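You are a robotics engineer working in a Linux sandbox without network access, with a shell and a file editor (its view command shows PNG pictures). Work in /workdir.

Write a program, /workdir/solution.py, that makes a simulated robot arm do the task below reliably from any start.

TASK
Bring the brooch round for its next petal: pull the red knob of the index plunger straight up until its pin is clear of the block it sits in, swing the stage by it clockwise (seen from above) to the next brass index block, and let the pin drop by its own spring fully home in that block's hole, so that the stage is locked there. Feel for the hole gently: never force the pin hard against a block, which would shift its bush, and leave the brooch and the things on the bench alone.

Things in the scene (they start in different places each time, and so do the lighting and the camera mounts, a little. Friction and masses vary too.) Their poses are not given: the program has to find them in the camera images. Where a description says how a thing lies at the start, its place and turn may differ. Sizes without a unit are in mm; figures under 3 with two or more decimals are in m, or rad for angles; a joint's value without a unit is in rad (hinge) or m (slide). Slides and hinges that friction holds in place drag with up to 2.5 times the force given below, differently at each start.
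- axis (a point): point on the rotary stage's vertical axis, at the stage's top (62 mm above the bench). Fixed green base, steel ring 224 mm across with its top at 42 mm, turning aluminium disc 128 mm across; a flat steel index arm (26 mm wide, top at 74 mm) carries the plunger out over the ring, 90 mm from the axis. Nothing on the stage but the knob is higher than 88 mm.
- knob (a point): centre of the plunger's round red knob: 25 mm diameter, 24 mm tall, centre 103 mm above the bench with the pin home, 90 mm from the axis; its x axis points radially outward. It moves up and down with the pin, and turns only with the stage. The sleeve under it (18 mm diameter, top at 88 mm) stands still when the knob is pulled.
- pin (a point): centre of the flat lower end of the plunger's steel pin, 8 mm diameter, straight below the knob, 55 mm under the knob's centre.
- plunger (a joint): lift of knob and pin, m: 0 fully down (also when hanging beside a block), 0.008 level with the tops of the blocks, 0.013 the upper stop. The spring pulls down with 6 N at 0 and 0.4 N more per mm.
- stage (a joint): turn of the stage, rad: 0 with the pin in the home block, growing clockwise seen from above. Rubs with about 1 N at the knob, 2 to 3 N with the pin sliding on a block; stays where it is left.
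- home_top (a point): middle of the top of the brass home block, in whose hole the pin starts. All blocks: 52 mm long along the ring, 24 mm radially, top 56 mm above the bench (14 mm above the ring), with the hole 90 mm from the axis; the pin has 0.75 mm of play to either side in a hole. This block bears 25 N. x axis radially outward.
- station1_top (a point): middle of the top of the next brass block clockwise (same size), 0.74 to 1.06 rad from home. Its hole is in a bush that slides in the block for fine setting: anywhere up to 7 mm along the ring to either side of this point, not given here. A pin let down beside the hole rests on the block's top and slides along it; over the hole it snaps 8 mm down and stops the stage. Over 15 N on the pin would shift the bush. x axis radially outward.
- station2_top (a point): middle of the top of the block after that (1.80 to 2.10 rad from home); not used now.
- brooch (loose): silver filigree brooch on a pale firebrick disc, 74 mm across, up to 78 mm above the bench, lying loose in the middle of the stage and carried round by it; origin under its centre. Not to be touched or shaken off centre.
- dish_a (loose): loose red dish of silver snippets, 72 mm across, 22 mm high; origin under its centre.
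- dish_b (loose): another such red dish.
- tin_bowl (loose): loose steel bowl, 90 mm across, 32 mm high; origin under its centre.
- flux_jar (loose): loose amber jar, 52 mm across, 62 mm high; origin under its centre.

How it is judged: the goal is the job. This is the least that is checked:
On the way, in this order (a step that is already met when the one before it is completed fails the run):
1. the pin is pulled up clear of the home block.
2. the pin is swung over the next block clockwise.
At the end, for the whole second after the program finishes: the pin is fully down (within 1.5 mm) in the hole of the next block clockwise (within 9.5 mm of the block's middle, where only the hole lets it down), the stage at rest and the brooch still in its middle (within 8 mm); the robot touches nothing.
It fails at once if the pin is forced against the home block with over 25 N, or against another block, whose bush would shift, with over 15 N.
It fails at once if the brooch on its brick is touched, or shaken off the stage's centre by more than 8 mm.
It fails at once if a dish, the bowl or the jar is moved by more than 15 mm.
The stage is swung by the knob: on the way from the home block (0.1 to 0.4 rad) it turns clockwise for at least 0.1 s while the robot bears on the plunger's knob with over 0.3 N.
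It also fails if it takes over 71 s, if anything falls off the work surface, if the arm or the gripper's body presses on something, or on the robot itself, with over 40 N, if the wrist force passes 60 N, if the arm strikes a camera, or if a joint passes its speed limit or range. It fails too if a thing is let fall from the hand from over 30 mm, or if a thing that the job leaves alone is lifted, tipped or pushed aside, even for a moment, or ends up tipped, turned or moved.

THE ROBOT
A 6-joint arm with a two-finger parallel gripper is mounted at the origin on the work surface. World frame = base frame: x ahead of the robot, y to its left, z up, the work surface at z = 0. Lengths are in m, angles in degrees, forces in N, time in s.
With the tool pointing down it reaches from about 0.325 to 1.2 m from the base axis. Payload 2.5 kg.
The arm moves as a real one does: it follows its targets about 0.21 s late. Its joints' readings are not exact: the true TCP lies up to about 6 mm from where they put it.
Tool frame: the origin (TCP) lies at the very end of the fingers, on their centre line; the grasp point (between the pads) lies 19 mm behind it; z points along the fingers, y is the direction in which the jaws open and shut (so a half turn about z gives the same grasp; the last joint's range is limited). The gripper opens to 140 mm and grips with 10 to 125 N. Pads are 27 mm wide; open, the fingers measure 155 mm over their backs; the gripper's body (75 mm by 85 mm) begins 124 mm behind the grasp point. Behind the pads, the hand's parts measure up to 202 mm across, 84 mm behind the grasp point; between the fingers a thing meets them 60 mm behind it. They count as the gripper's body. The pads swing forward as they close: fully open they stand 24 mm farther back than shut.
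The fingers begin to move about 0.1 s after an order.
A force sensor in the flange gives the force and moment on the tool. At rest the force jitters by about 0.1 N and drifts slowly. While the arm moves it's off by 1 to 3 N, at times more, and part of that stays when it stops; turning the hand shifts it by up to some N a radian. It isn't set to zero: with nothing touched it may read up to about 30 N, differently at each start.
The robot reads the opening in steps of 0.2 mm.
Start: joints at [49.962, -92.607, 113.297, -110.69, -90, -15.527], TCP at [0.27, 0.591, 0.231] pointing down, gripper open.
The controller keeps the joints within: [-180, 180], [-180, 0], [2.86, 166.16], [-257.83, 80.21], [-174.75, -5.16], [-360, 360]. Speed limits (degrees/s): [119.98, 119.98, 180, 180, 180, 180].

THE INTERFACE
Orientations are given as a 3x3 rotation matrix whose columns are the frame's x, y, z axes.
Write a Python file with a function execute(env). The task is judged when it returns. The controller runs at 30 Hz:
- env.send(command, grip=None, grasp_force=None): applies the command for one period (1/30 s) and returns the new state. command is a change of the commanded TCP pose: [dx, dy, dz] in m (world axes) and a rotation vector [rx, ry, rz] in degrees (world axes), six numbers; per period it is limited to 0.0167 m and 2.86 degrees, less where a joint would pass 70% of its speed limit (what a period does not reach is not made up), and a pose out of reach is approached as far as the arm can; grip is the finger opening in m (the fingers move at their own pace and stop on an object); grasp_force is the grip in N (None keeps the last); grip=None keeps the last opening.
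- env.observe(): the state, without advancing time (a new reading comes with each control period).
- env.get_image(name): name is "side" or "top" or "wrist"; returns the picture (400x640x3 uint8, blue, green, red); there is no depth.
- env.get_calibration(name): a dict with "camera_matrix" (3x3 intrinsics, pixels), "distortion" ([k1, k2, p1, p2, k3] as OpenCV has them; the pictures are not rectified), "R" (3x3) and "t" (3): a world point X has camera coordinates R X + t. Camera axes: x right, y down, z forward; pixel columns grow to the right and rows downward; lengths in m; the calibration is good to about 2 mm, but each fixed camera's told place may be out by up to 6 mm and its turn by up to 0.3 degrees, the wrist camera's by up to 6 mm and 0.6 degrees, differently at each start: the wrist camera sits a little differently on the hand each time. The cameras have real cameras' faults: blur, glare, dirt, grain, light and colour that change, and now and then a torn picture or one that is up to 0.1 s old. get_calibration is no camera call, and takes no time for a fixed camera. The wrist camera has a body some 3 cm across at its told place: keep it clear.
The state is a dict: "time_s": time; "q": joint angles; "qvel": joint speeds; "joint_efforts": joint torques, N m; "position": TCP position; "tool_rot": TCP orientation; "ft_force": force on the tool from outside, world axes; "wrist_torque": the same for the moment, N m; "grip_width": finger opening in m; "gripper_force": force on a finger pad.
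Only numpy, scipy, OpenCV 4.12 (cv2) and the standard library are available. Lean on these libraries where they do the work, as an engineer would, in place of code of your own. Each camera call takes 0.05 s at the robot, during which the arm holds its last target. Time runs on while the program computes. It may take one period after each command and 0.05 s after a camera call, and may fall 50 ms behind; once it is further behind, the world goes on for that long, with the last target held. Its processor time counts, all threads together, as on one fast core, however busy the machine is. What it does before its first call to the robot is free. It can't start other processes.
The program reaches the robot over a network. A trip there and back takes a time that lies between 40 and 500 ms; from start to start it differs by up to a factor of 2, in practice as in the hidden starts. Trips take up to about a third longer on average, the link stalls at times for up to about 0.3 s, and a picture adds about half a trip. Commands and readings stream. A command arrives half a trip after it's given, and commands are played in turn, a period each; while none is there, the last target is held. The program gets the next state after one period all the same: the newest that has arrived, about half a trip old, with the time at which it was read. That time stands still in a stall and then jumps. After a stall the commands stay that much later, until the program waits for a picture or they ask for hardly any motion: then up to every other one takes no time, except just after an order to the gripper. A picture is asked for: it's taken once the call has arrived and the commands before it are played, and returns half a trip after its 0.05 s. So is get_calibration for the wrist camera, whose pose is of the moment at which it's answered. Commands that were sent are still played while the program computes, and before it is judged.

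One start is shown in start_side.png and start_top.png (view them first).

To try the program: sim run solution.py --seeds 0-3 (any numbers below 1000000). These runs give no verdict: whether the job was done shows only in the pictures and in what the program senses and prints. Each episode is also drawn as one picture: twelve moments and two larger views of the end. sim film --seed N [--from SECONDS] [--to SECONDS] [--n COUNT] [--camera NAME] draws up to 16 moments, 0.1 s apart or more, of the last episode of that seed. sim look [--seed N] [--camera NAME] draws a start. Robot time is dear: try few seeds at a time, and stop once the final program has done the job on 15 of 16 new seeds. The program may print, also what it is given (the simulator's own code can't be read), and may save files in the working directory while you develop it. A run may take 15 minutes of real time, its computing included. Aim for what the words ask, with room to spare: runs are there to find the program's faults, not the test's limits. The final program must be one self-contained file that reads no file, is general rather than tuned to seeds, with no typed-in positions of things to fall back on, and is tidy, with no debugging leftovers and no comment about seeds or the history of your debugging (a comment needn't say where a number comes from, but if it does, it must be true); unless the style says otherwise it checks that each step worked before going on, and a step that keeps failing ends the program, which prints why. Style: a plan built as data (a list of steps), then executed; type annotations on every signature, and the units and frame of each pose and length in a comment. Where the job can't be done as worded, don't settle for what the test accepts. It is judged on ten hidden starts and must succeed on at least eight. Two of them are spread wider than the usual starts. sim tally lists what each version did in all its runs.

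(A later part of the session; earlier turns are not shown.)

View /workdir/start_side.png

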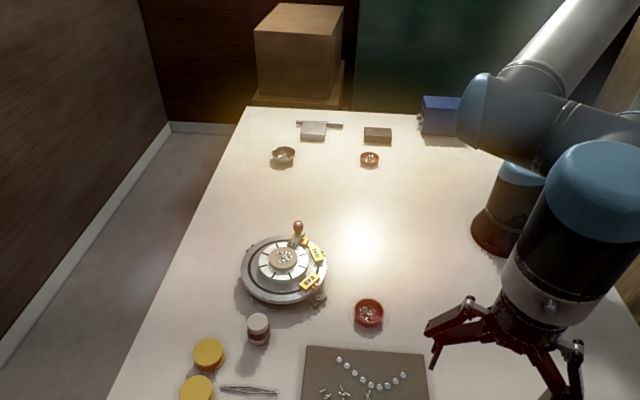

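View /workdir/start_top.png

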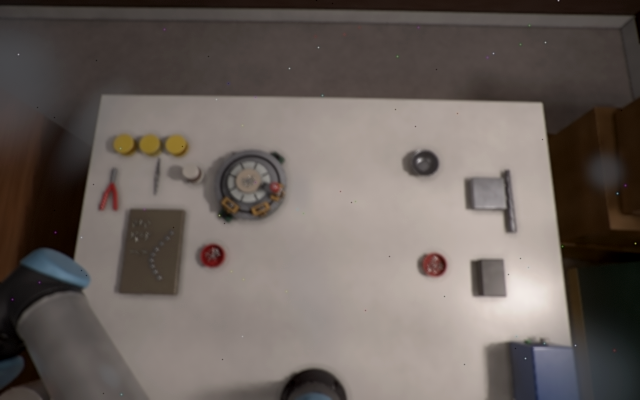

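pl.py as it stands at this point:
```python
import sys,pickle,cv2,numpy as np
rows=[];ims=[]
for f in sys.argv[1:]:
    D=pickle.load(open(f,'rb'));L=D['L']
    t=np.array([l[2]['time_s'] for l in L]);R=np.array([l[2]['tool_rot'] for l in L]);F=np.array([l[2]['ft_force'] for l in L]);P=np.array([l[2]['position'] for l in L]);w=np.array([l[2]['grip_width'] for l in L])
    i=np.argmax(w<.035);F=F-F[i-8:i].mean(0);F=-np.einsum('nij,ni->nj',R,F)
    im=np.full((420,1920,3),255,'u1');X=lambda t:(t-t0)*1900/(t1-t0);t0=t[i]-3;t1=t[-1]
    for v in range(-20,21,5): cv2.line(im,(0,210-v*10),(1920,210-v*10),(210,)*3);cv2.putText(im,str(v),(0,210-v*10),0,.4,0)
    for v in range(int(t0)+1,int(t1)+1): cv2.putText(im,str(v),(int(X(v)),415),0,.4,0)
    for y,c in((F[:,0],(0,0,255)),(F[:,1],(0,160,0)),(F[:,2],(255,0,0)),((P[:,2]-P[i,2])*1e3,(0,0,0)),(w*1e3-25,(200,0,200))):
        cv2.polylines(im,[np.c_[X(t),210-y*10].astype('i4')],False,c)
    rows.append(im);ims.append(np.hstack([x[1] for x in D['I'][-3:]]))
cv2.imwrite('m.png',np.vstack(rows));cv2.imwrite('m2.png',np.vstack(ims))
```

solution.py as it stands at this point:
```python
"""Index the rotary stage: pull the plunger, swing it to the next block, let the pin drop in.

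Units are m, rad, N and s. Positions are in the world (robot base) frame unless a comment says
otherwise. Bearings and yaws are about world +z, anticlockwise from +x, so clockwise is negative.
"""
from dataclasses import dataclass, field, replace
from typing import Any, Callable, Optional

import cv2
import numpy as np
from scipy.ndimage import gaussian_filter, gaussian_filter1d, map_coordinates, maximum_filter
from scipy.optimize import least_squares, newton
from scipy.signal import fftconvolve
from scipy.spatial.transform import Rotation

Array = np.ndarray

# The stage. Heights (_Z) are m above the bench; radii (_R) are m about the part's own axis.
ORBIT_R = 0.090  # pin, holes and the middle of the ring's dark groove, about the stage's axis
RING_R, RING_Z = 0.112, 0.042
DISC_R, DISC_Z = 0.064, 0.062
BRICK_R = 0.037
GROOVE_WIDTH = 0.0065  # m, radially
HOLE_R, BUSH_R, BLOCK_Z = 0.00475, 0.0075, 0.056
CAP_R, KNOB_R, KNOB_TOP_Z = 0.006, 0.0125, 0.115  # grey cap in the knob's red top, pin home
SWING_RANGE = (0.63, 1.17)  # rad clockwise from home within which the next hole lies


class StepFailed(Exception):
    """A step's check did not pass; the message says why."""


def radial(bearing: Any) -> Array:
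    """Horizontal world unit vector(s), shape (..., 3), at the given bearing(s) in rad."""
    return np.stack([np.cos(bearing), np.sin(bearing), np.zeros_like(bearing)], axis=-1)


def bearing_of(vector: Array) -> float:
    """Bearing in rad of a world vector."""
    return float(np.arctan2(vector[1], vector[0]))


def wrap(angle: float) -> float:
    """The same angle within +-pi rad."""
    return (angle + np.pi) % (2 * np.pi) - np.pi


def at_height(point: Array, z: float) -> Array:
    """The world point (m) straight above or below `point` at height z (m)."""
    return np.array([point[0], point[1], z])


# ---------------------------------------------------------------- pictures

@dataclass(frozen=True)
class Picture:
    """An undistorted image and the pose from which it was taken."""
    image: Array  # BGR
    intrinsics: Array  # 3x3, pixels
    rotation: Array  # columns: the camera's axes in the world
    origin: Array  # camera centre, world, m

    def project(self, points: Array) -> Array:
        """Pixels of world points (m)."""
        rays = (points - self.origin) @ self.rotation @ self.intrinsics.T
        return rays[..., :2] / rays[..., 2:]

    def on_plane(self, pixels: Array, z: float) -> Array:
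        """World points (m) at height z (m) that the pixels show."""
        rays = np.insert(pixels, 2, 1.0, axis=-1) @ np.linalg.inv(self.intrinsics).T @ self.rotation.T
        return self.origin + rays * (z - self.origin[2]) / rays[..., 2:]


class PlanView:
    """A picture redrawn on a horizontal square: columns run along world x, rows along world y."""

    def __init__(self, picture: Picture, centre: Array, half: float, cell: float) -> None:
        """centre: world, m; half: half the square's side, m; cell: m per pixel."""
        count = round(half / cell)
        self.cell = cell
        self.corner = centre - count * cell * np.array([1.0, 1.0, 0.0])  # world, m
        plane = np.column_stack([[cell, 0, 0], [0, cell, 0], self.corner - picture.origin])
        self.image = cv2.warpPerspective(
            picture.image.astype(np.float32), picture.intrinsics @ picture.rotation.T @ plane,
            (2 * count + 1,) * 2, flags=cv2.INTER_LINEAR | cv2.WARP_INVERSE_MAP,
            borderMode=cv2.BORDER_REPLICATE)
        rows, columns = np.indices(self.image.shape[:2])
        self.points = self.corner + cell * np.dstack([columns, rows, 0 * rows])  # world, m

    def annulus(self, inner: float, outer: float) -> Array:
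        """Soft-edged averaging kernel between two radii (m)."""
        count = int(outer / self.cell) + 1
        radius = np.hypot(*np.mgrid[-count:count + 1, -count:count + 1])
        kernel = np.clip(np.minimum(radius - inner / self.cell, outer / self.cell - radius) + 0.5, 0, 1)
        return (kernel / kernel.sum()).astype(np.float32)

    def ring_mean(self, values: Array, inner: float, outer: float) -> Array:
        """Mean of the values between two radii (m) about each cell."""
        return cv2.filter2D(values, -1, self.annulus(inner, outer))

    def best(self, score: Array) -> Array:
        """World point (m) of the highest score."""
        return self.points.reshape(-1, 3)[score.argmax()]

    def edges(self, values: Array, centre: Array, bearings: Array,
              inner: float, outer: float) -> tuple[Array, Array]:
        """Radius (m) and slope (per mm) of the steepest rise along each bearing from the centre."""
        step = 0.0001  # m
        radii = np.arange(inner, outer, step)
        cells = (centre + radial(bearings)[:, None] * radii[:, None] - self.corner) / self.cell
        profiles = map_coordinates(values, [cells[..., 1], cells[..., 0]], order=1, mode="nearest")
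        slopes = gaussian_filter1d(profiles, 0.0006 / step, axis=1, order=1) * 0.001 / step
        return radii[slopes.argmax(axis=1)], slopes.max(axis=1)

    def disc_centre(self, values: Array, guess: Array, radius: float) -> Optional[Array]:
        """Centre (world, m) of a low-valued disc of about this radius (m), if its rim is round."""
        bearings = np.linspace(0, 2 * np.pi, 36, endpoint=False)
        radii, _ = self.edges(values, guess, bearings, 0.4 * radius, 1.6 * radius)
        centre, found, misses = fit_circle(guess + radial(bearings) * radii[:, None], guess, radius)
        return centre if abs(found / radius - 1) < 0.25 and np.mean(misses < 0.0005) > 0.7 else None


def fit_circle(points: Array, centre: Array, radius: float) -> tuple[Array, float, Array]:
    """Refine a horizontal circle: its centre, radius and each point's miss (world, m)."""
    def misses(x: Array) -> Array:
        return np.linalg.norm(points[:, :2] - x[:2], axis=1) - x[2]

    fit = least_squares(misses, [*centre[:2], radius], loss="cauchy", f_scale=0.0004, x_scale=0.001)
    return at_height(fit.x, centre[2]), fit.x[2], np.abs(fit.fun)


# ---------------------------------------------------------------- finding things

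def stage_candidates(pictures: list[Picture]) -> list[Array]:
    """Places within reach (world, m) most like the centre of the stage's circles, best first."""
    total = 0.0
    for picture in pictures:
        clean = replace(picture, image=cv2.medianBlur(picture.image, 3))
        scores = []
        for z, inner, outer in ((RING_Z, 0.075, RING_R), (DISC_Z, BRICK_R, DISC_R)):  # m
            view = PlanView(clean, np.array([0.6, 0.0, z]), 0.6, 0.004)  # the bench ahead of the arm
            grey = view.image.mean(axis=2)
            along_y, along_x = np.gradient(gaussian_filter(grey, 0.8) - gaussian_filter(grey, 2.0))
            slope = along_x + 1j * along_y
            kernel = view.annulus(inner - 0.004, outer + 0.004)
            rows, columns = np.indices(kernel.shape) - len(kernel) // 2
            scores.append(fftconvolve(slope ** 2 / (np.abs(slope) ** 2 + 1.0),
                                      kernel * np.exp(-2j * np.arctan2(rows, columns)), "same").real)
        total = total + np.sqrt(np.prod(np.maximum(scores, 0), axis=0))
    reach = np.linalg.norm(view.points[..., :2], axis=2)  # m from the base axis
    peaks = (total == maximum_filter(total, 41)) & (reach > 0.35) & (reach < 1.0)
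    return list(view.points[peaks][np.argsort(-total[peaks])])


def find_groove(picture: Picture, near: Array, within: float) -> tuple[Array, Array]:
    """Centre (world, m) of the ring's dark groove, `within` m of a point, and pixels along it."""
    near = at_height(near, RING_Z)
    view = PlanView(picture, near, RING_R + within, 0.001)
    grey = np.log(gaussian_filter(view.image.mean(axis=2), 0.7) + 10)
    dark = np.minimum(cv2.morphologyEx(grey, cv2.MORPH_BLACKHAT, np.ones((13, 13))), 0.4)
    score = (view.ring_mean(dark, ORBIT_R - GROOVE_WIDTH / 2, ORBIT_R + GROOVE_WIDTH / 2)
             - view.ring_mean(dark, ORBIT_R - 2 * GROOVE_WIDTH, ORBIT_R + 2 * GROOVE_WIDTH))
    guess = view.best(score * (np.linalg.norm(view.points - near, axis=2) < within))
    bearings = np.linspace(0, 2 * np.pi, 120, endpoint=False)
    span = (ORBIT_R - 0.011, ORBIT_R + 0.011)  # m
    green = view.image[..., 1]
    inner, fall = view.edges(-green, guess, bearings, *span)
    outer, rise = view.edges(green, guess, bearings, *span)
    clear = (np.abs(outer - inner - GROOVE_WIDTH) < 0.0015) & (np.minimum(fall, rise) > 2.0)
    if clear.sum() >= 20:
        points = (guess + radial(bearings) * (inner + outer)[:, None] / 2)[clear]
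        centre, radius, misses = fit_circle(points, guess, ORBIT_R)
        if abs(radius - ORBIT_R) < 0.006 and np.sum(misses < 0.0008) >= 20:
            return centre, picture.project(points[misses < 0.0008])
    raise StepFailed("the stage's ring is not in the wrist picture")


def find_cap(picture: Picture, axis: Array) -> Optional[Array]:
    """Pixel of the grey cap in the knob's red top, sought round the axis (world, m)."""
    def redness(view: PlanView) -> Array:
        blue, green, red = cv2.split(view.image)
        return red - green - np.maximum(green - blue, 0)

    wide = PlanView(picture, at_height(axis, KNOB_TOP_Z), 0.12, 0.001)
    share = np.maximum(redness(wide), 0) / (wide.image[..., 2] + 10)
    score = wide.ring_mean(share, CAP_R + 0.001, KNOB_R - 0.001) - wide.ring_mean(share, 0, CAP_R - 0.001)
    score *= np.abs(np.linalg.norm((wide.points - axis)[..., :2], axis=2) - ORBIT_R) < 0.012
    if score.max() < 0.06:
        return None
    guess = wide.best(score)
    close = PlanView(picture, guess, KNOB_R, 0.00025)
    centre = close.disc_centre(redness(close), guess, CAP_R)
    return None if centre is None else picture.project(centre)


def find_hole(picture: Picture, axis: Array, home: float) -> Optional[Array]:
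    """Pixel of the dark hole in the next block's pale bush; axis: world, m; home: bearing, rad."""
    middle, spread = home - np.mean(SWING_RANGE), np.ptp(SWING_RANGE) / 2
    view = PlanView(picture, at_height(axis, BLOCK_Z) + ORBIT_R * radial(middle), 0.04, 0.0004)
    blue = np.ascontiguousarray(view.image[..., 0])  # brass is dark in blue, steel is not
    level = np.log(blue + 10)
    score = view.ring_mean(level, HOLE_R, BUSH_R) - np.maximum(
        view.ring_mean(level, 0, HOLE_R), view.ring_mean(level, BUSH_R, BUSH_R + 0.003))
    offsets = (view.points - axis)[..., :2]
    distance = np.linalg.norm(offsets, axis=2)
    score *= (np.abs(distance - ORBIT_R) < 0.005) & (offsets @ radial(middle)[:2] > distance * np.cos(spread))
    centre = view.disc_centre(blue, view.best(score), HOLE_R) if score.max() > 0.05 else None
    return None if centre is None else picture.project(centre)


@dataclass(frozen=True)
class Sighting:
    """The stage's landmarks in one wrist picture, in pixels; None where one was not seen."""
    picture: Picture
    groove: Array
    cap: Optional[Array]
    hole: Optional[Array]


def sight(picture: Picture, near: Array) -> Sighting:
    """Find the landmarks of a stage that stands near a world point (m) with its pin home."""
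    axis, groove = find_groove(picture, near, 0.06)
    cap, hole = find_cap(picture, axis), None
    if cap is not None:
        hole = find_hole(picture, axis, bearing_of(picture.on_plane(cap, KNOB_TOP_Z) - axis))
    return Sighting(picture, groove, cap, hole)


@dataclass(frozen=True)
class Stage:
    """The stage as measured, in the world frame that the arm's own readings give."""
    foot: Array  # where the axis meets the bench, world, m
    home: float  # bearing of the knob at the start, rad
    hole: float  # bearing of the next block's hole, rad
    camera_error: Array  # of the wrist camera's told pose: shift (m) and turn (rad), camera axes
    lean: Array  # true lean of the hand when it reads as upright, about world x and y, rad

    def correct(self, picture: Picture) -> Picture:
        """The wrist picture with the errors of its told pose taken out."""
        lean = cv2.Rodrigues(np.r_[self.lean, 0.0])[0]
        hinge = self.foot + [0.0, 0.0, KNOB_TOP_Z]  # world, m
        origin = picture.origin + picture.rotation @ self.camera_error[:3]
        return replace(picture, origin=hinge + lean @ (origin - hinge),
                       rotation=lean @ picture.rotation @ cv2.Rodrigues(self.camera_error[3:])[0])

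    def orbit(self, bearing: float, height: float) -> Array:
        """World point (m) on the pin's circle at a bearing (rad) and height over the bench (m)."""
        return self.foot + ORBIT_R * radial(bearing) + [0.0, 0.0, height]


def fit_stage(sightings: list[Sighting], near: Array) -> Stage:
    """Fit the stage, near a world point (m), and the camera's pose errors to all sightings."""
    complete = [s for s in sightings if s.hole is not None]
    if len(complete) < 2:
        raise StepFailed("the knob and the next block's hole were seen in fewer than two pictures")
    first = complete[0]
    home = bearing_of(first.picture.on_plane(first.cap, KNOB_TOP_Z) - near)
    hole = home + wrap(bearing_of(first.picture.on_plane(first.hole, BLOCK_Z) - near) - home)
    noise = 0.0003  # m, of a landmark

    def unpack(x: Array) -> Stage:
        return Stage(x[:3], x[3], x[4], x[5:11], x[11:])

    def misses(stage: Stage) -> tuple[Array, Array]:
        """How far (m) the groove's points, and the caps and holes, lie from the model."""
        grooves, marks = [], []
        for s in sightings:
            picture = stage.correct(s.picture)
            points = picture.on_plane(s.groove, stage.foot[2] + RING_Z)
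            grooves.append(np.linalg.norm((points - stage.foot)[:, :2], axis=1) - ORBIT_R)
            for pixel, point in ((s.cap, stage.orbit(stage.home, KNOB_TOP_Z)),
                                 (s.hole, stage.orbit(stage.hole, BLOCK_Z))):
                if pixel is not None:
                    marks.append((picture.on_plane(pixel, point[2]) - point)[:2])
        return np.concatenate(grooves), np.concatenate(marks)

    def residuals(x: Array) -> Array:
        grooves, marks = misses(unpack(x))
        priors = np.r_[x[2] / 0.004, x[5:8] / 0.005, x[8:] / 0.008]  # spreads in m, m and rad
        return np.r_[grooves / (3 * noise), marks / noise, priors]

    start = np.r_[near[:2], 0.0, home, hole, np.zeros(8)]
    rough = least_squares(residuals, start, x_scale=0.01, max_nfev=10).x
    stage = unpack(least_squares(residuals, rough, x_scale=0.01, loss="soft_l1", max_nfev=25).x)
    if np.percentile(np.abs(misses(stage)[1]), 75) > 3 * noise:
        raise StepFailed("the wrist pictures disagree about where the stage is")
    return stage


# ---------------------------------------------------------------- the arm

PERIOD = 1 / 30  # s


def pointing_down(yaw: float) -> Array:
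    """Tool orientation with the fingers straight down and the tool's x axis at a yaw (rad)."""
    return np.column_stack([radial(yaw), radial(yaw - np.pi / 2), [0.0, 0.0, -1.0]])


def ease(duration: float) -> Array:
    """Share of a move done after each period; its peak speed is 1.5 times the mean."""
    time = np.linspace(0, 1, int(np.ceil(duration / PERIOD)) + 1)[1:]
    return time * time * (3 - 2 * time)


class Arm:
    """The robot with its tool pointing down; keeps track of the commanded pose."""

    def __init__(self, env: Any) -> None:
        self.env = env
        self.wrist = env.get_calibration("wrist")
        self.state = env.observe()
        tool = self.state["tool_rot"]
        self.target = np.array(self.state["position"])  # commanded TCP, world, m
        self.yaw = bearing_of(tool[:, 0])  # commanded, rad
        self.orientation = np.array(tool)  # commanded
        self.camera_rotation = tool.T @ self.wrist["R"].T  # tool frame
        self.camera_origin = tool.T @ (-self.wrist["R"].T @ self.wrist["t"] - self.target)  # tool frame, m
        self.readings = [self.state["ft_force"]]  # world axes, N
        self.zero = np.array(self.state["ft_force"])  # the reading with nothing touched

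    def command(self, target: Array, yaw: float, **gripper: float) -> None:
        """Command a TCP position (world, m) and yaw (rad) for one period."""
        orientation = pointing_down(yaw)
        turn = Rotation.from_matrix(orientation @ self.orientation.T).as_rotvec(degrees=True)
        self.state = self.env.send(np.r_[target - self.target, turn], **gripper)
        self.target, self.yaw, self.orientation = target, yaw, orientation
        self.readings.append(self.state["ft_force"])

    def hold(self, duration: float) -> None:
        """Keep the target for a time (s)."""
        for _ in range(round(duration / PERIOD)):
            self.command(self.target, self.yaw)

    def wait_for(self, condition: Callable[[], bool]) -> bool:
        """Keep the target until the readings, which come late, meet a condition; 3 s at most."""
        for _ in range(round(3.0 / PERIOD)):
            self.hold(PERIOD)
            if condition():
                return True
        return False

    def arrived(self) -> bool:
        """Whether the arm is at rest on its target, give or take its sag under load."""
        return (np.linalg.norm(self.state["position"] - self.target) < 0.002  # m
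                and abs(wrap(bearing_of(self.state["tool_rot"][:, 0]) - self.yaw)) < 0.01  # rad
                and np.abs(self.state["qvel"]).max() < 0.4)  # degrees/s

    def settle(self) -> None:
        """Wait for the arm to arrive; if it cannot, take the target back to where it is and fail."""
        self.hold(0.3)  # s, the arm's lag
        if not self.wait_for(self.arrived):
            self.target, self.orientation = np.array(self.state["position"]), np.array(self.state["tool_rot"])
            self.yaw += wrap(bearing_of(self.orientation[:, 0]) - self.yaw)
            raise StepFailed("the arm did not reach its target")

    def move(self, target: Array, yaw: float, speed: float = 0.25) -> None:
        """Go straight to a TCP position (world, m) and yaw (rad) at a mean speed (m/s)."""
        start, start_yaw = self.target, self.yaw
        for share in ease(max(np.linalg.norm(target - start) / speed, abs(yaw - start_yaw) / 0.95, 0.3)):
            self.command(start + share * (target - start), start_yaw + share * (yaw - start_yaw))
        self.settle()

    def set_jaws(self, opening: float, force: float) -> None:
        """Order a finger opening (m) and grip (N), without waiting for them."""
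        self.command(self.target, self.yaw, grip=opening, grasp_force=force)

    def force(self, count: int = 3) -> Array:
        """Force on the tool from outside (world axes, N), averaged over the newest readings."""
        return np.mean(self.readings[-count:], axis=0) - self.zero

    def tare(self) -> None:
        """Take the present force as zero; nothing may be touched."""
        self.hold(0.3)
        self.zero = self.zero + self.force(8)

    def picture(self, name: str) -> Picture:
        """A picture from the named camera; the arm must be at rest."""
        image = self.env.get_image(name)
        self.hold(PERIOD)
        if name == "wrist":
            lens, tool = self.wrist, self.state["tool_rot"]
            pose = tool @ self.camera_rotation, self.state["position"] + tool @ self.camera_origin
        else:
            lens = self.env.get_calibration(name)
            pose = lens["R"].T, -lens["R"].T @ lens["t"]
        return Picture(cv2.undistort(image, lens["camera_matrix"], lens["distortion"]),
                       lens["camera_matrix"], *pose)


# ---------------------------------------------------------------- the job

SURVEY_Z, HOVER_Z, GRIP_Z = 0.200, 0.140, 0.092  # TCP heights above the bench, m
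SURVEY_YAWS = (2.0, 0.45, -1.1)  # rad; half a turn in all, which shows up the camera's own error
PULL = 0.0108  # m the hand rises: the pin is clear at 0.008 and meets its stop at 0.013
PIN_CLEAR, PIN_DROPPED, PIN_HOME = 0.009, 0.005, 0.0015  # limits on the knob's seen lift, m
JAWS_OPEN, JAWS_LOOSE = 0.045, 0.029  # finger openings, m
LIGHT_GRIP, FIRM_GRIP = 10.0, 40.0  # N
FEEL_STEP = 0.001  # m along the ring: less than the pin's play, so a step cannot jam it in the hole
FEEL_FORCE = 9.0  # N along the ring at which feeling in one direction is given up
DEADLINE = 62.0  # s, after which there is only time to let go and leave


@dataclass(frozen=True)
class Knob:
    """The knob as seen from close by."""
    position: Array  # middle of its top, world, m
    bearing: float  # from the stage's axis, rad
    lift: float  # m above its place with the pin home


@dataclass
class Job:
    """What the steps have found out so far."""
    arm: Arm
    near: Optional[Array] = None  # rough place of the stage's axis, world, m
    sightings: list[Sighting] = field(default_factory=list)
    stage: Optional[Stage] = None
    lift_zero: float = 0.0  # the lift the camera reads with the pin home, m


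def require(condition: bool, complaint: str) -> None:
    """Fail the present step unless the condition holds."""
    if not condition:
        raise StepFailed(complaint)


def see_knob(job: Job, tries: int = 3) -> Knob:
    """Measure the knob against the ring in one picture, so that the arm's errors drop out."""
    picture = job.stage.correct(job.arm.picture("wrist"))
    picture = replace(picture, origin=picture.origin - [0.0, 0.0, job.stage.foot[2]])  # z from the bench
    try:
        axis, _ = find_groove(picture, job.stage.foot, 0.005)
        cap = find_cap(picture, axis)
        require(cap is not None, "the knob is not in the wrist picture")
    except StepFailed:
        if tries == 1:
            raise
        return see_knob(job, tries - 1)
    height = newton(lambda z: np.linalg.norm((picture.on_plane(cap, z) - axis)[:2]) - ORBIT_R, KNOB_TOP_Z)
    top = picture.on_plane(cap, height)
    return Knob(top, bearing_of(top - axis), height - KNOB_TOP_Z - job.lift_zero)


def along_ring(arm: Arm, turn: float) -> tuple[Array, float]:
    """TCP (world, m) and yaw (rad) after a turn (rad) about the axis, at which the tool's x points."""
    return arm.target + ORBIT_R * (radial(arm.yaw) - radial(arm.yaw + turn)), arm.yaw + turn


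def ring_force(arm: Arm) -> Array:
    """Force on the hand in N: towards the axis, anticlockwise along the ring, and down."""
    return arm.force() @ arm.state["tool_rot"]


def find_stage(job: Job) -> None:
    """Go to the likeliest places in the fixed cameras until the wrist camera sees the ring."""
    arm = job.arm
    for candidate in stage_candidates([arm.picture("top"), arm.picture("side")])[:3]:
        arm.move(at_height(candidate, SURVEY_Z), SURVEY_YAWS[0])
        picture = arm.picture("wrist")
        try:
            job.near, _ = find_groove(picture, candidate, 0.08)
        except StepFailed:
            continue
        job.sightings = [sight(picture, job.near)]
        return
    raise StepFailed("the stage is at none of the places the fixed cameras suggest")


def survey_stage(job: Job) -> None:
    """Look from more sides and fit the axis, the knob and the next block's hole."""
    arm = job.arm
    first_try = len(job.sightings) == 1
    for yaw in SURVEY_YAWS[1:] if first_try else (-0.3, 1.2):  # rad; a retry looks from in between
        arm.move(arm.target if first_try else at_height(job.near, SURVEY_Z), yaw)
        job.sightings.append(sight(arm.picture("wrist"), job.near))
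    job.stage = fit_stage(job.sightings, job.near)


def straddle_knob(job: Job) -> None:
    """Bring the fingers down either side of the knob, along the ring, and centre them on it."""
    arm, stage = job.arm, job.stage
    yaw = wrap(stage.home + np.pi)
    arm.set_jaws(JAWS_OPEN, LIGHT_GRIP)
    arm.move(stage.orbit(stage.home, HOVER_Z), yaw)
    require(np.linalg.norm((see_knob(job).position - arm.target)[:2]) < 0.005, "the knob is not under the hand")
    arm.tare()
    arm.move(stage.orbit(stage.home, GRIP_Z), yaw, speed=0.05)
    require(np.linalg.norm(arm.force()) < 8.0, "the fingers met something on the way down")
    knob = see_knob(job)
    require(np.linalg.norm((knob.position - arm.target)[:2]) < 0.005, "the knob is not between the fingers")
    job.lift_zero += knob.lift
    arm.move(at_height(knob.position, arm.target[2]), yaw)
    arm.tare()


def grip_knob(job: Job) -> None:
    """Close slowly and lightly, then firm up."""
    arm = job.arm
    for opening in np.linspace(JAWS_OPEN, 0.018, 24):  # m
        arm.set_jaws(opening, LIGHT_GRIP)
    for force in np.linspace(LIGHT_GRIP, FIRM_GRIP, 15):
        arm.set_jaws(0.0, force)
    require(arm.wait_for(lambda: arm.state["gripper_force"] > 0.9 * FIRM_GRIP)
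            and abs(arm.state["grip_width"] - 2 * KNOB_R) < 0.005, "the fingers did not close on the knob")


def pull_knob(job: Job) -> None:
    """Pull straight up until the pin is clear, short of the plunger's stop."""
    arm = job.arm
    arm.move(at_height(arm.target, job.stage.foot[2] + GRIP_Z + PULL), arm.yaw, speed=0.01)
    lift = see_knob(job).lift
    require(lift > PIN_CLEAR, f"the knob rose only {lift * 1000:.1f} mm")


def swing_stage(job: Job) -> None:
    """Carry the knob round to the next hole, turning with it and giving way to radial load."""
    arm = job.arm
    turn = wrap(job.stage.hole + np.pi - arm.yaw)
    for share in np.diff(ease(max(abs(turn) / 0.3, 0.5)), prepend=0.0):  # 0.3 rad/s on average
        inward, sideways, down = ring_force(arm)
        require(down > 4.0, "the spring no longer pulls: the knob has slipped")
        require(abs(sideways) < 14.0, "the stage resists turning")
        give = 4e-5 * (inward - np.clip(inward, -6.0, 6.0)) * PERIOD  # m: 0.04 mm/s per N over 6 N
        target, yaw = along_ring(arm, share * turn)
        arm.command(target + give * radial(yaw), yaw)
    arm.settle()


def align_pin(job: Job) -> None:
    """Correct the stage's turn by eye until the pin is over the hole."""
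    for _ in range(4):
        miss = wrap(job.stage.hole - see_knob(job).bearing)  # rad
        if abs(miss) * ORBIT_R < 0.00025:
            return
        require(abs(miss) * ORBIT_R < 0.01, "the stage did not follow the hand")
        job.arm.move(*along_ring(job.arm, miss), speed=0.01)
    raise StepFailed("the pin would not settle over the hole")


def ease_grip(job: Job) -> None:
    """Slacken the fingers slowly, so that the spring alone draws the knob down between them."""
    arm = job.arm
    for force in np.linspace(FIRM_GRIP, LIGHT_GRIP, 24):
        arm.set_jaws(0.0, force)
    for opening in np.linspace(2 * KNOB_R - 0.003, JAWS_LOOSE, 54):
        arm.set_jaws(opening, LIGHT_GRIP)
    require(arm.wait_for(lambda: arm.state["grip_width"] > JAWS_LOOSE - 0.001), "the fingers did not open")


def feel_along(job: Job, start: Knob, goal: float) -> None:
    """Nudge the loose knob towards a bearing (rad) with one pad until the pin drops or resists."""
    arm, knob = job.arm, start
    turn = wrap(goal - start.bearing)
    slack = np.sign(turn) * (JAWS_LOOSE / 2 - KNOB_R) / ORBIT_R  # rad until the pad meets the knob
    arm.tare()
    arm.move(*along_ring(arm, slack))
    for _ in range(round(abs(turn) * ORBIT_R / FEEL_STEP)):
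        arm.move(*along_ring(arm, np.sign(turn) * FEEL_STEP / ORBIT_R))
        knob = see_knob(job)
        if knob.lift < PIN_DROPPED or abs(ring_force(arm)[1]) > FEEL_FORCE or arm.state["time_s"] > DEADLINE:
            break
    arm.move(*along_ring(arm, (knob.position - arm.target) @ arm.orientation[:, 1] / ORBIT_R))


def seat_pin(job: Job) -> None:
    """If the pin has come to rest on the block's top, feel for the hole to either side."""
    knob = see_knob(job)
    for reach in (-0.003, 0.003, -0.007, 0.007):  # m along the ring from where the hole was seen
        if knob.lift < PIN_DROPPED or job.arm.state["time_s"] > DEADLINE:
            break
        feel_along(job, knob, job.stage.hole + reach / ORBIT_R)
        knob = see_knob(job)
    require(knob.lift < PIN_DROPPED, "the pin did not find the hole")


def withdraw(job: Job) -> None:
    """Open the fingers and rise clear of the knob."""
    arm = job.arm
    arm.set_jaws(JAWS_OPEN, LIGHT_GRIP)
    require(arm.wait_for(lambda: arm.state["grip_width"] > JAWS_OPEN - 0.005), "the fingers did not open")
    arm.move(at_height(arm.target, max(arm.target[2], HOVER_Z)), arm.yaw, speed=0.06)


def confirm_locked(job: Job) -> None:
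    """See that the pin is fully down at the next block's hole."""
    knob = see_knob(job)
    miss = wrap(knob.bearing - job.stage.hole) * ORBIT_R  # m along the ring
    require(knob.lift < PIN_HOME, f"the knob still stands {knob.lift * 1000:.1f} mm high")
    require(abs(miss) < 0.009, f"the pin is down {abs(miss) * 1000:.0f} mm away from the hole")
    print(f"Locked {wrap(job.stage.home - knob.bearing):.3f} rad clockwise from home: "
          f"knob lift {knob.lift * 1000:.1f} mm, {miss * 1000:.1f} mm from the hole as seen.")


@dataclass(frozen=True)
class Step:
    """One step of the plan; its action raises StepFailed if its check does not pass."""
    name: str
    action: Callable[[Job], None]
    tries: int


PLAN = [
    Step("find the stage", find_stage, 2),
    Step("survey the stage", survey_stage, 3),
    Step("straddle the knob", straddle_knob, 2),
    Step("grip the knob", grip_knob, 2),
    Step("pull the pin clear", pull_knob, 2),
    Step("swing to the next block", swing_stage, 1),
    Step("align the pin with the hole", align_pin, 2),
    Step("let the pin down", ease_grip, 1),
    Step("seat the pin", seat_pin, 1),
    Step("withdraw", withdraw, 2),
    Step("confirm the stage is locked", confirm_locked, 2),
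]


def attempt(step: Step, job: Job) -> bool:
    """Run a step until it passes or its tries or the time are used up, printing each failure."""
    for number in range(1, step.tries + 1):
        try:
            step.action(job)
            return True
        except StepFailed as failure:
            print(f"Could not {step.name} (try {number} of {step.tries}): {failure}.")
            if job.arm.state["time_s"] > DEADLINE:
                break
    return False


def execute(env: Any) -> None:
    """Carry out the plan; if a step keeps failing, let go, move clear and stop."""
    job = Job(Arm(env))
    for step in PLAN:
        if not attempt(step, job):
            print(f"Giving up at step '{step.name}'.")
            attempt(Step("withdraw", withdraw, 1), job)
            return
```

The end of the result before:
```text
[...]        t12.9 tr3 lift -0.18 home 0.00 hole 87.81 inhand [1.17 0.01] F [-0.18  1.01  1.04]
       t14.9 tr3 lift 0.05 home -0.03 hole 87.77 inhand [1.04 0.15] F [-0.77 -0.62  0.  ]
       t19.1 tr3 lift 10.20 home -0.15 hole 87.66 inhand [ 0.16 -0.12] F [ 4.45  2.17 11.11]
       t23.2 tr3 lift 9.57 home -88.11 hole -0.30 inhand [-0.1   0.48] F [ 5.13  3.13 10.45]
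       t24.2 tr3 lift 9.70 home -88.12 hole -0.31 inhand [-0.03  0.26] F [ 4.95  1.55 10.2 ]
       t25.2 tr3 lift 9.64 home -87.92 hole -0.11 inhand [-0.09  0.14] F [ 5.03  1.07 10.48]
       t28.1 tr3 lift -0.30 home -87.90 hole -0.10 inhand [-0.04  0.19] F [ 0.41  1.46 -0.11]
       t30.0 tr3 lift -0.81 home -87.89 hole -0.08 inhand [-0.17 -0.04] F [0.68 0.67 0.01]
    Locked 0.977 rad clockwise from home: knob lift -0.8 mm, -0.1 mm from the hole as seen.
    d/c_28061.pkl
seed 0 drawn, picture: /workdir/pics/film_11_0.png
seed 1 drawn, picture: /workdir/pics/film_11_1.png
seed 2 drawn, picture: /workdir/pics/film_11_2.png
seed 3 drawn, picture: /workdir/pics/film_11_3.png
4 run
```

```bash
cd /workdir; sed -i 's/^PULL = 0.0108/PULL = 0.0112/' job.py; cat vis.py arm.py job.py > solution.py; for p in "11 1.6" "4 -1.8" "5 -4.5"; do set -- $p; cat solution.py log.py dev.py | sed "s/BIAS=0/BIAS=$2/" > x.py; sim run x.py --seeds $1; done | tee o.txt; python3 pl.py d/c_27303.pkl $(grep -o 'd/c_.*pkl' o.txt)
```

View /workdir/m.png

View /workdir/pics/film_11_1.png

```text
seed 11: ran (30.09 s, 0.17 s of it while the program computed)
  peaks (forces smoothed over 0.04 s; joint_speed as a share of its limit): {'wrist_N': 13.06, 'joint_speed': 0.44}
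  printed:
    [520.16  47.68  -1.72] 2.702 0.823 [-0.39 -4.25 -4.48 -0.34 -8.4  -1.15] [-5.31 -2.14] [(85, True, True), (84, True, True), (84, True, True)]
       t12.5 tr3 lift -1.12 home -0.12 hole 72.33 inhand [ 0.55 -0.03] F [-1.75 -1.61 -0.81]
       t15.0 tr3 lift -0.62 home -0.13 hole 72.32 inhand [0.77 0.18] F [-0.77  0.32 -0.22]
       t19.5 tr3 lift 10.50 home -0.15 hole 72.30 inhand [-0.02 -0.  ] F [ 5.95 -1.83 11.36]
       t23.2 tr3 lift 9.86 home -72.56 hole -0.11 inhand [0.3  0.74] F [ 5.88 -0.42 11.07]
       t26.3 tr3 lift -0.10 home -73.36 hole -0.91 inhand [0.36 0.05] F [-0.24 -0.53  1.13]
       t28.5 tr3 lift -0.17 home -73.41 hole -0.96 inhand [ 0.14 -0.02] F [-1.64 -0.86  0.38]
    Locked 0.816 rad clockwise from home: knob lift -0.2 mm, -1.0 mm from the hole as seen.
    d/c_6168.pkl
seed 11 drawn, picture: /workdir/pics/film_12_11.png
1 run
seed 4: ran (31.56 s, 0.17 s of it while the program computed)
  peaks (forces smoothed over 0.04 s; joint_speed as a share of its limit): {'wrist_N': 14.29, 'joint_speed': 0.46}
  printed:
    [552.3  115.18  -2.83] -2.742 0.877 [-0.15  1.98 -4.32  1.22  1.52  0.34] [-5.65 -2.7 ] [(84, True, True), (84, True, True), (83, True, True)]
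       t12.5 tr3 lift -1.40 home -0.08 hole 80.67 inhand [ 0.74 -0.91] F [ 2.05 -2.82  0.1 ]
       t14.8 tr3 lift -0.71 home -0.13 hole 80.62 inhand [ 0.8  -0.72] F [-0.63 -0.2   0.01]
       t19.0 tr3 lift 10.50 home 0.01 hole 80.75 inhand [-0.02  0.04] F [ 6.14  1.82 11.18]
       t22.9 tr3 lift 10.13 home -81.19 hole -0.45 inhand [0.4  0.45] F [ 9.32 -1.46 11.12]
       t23.9 tr3 lift 10.47 home -81.07 hole -0.33 inhand [0.5  0.19] F [ 9.41 -3.46 10.96]
       t25.0 tr3 lift 10.37 home -80.72 hole 0.03 inhand [0.49 0.21] F [ 9.14 -3.53 11.26]
       t28.0 tr3 lift -0.17 home -80.08 hole 0.67 inhand [0.57 0.88] F [-0.09 -3.34 -0.57]
       t30.1 tr3 lift -0.67 home -80.05 hole 0.70 inhand [0.38 0.74] F [ 0.06 -2.04  1.27]
    Locked 0.889 rad clockwise from home: knob lift -0.7 mm, 0.7 mm from the hole as seen.
    d/c_7424.pkl
seed 4 drawn, picture: /workdir/pics/film_13_4.png
1 run
seed 5: ran (49.78 s, 0.23 s of it while the program computed)
  peaks (forces smoothed over 0.04 s; joint_speed as a share of its limit): {'wrist_N': 13.01, 'joint_speed': 0.44}
  printed:
    [605.74  83.58  -1.86] 3.040 0.975 [-1.15  4.18 -2.09 -2.33 -0.81 -0.1 ] [-3.32 -1.54] [(80, True, True), (82, True, True), (77, True, True)]
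       t13.3 tr3 lift -2.61 home -0.17 hole 92.07 inhand [0.06 0.47] F [ 3.28  1.39 -0.81]
       t15.7 tr3 lift -1.64 home -0.12 hole 92.13 inhand [0.3  0.71] F [-0.71 -0.38  0.28]
       t20.3 tr3 lift 10.55 home -0.16 hole 92.08 inhand [-0.03  0.01] F [ 8.02 -0.21 10.17]
       t24.7 tr3 lift 10.41 home -92.50 hole -0.26 inhand [0.36 0.66] F [ 7.79  1.54 10.33]
       t25.9 tr3 lift 10.83 home -92.43 hole -0.19 inhand [0.52 0.53] F [ 7.98  0.8  10.55]
       t29.1 tr3 lift 8.67 home -92.47 hole -0.22 inhand [0.59 0.6 ] F [2.43 1.51 0.37]
       t31.6 tr3 lift 8.64 home -93.76 hole -1.51 inhand [0.54 2.29] F [ 0.15  1.35 -1.55]
       t32.9 tr3 lift 8.50 home -94.74 hole -2.50 inhand [0.47 2.3 ] F [ 0.33  1.96 -1.94]
       t34.2 tr3 lift 8.60 home -95.76 hole -3.52 inhand [0.49 2.27] F [ 0.7   1.8  -1.77]
       t35.6 tr3 lift 8.61 home -95.71 hole -3.46 inhand [0.6  0.12] F [-0.02 -0.4  -0.56]
       t38.2 tr3 lift 8.61 home -95.05 hole -2.81 inhand [ 0.59 -2.26] F [ 1.05 -2.25  1.22]
       t39.5 tr3 lift 8.11 home -94.08 hole -1.84 inhand [ 0.4  -2.27] F [ 0.31 -2.22  1.41]
       t40.8 tr3 lift 8.42 home -93.06 hole -0.82 inhand [ 0.53 -2.25] F [ 0.38 -2.07  0.76]
       t42.1 tr3 lift 8.70 home -91.99 hole 0.25 inhand [ 0.69 -2.18] F [-0.05 -2.39  1.  ]
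       t43.4 tr3 lift 8.20 home -91.08 hole 1.17 inhand [ 0.53 -2.25] F [-0.39 -2.26  1.72]
       t44.7 tr3 lift 1.26 home -88.95 hole 3.29 inhand [ 0.63 -1.15] F [ 0.54 -1.29  0.87]
       t46.0 tr3 lift 1.10 home -88.96 hole 3.28 inhand [ 0.43 -0.02] F [-0.39 -0.04  0.04]
       t48.2 tr3 lift 0.18 home -88.98 hole 3.27 inhand [ 0.04 -0.12] F [-0.32 -0.37 -0.65]
    Locked 0.989 rad clockwise from home: knob lift 0.2 mm, 3.3 mm from the hole as seen.
    d/c_5257.pkl
seed 5 drawn, picture: /workdir/pics/film_14_5.png
1 run
```

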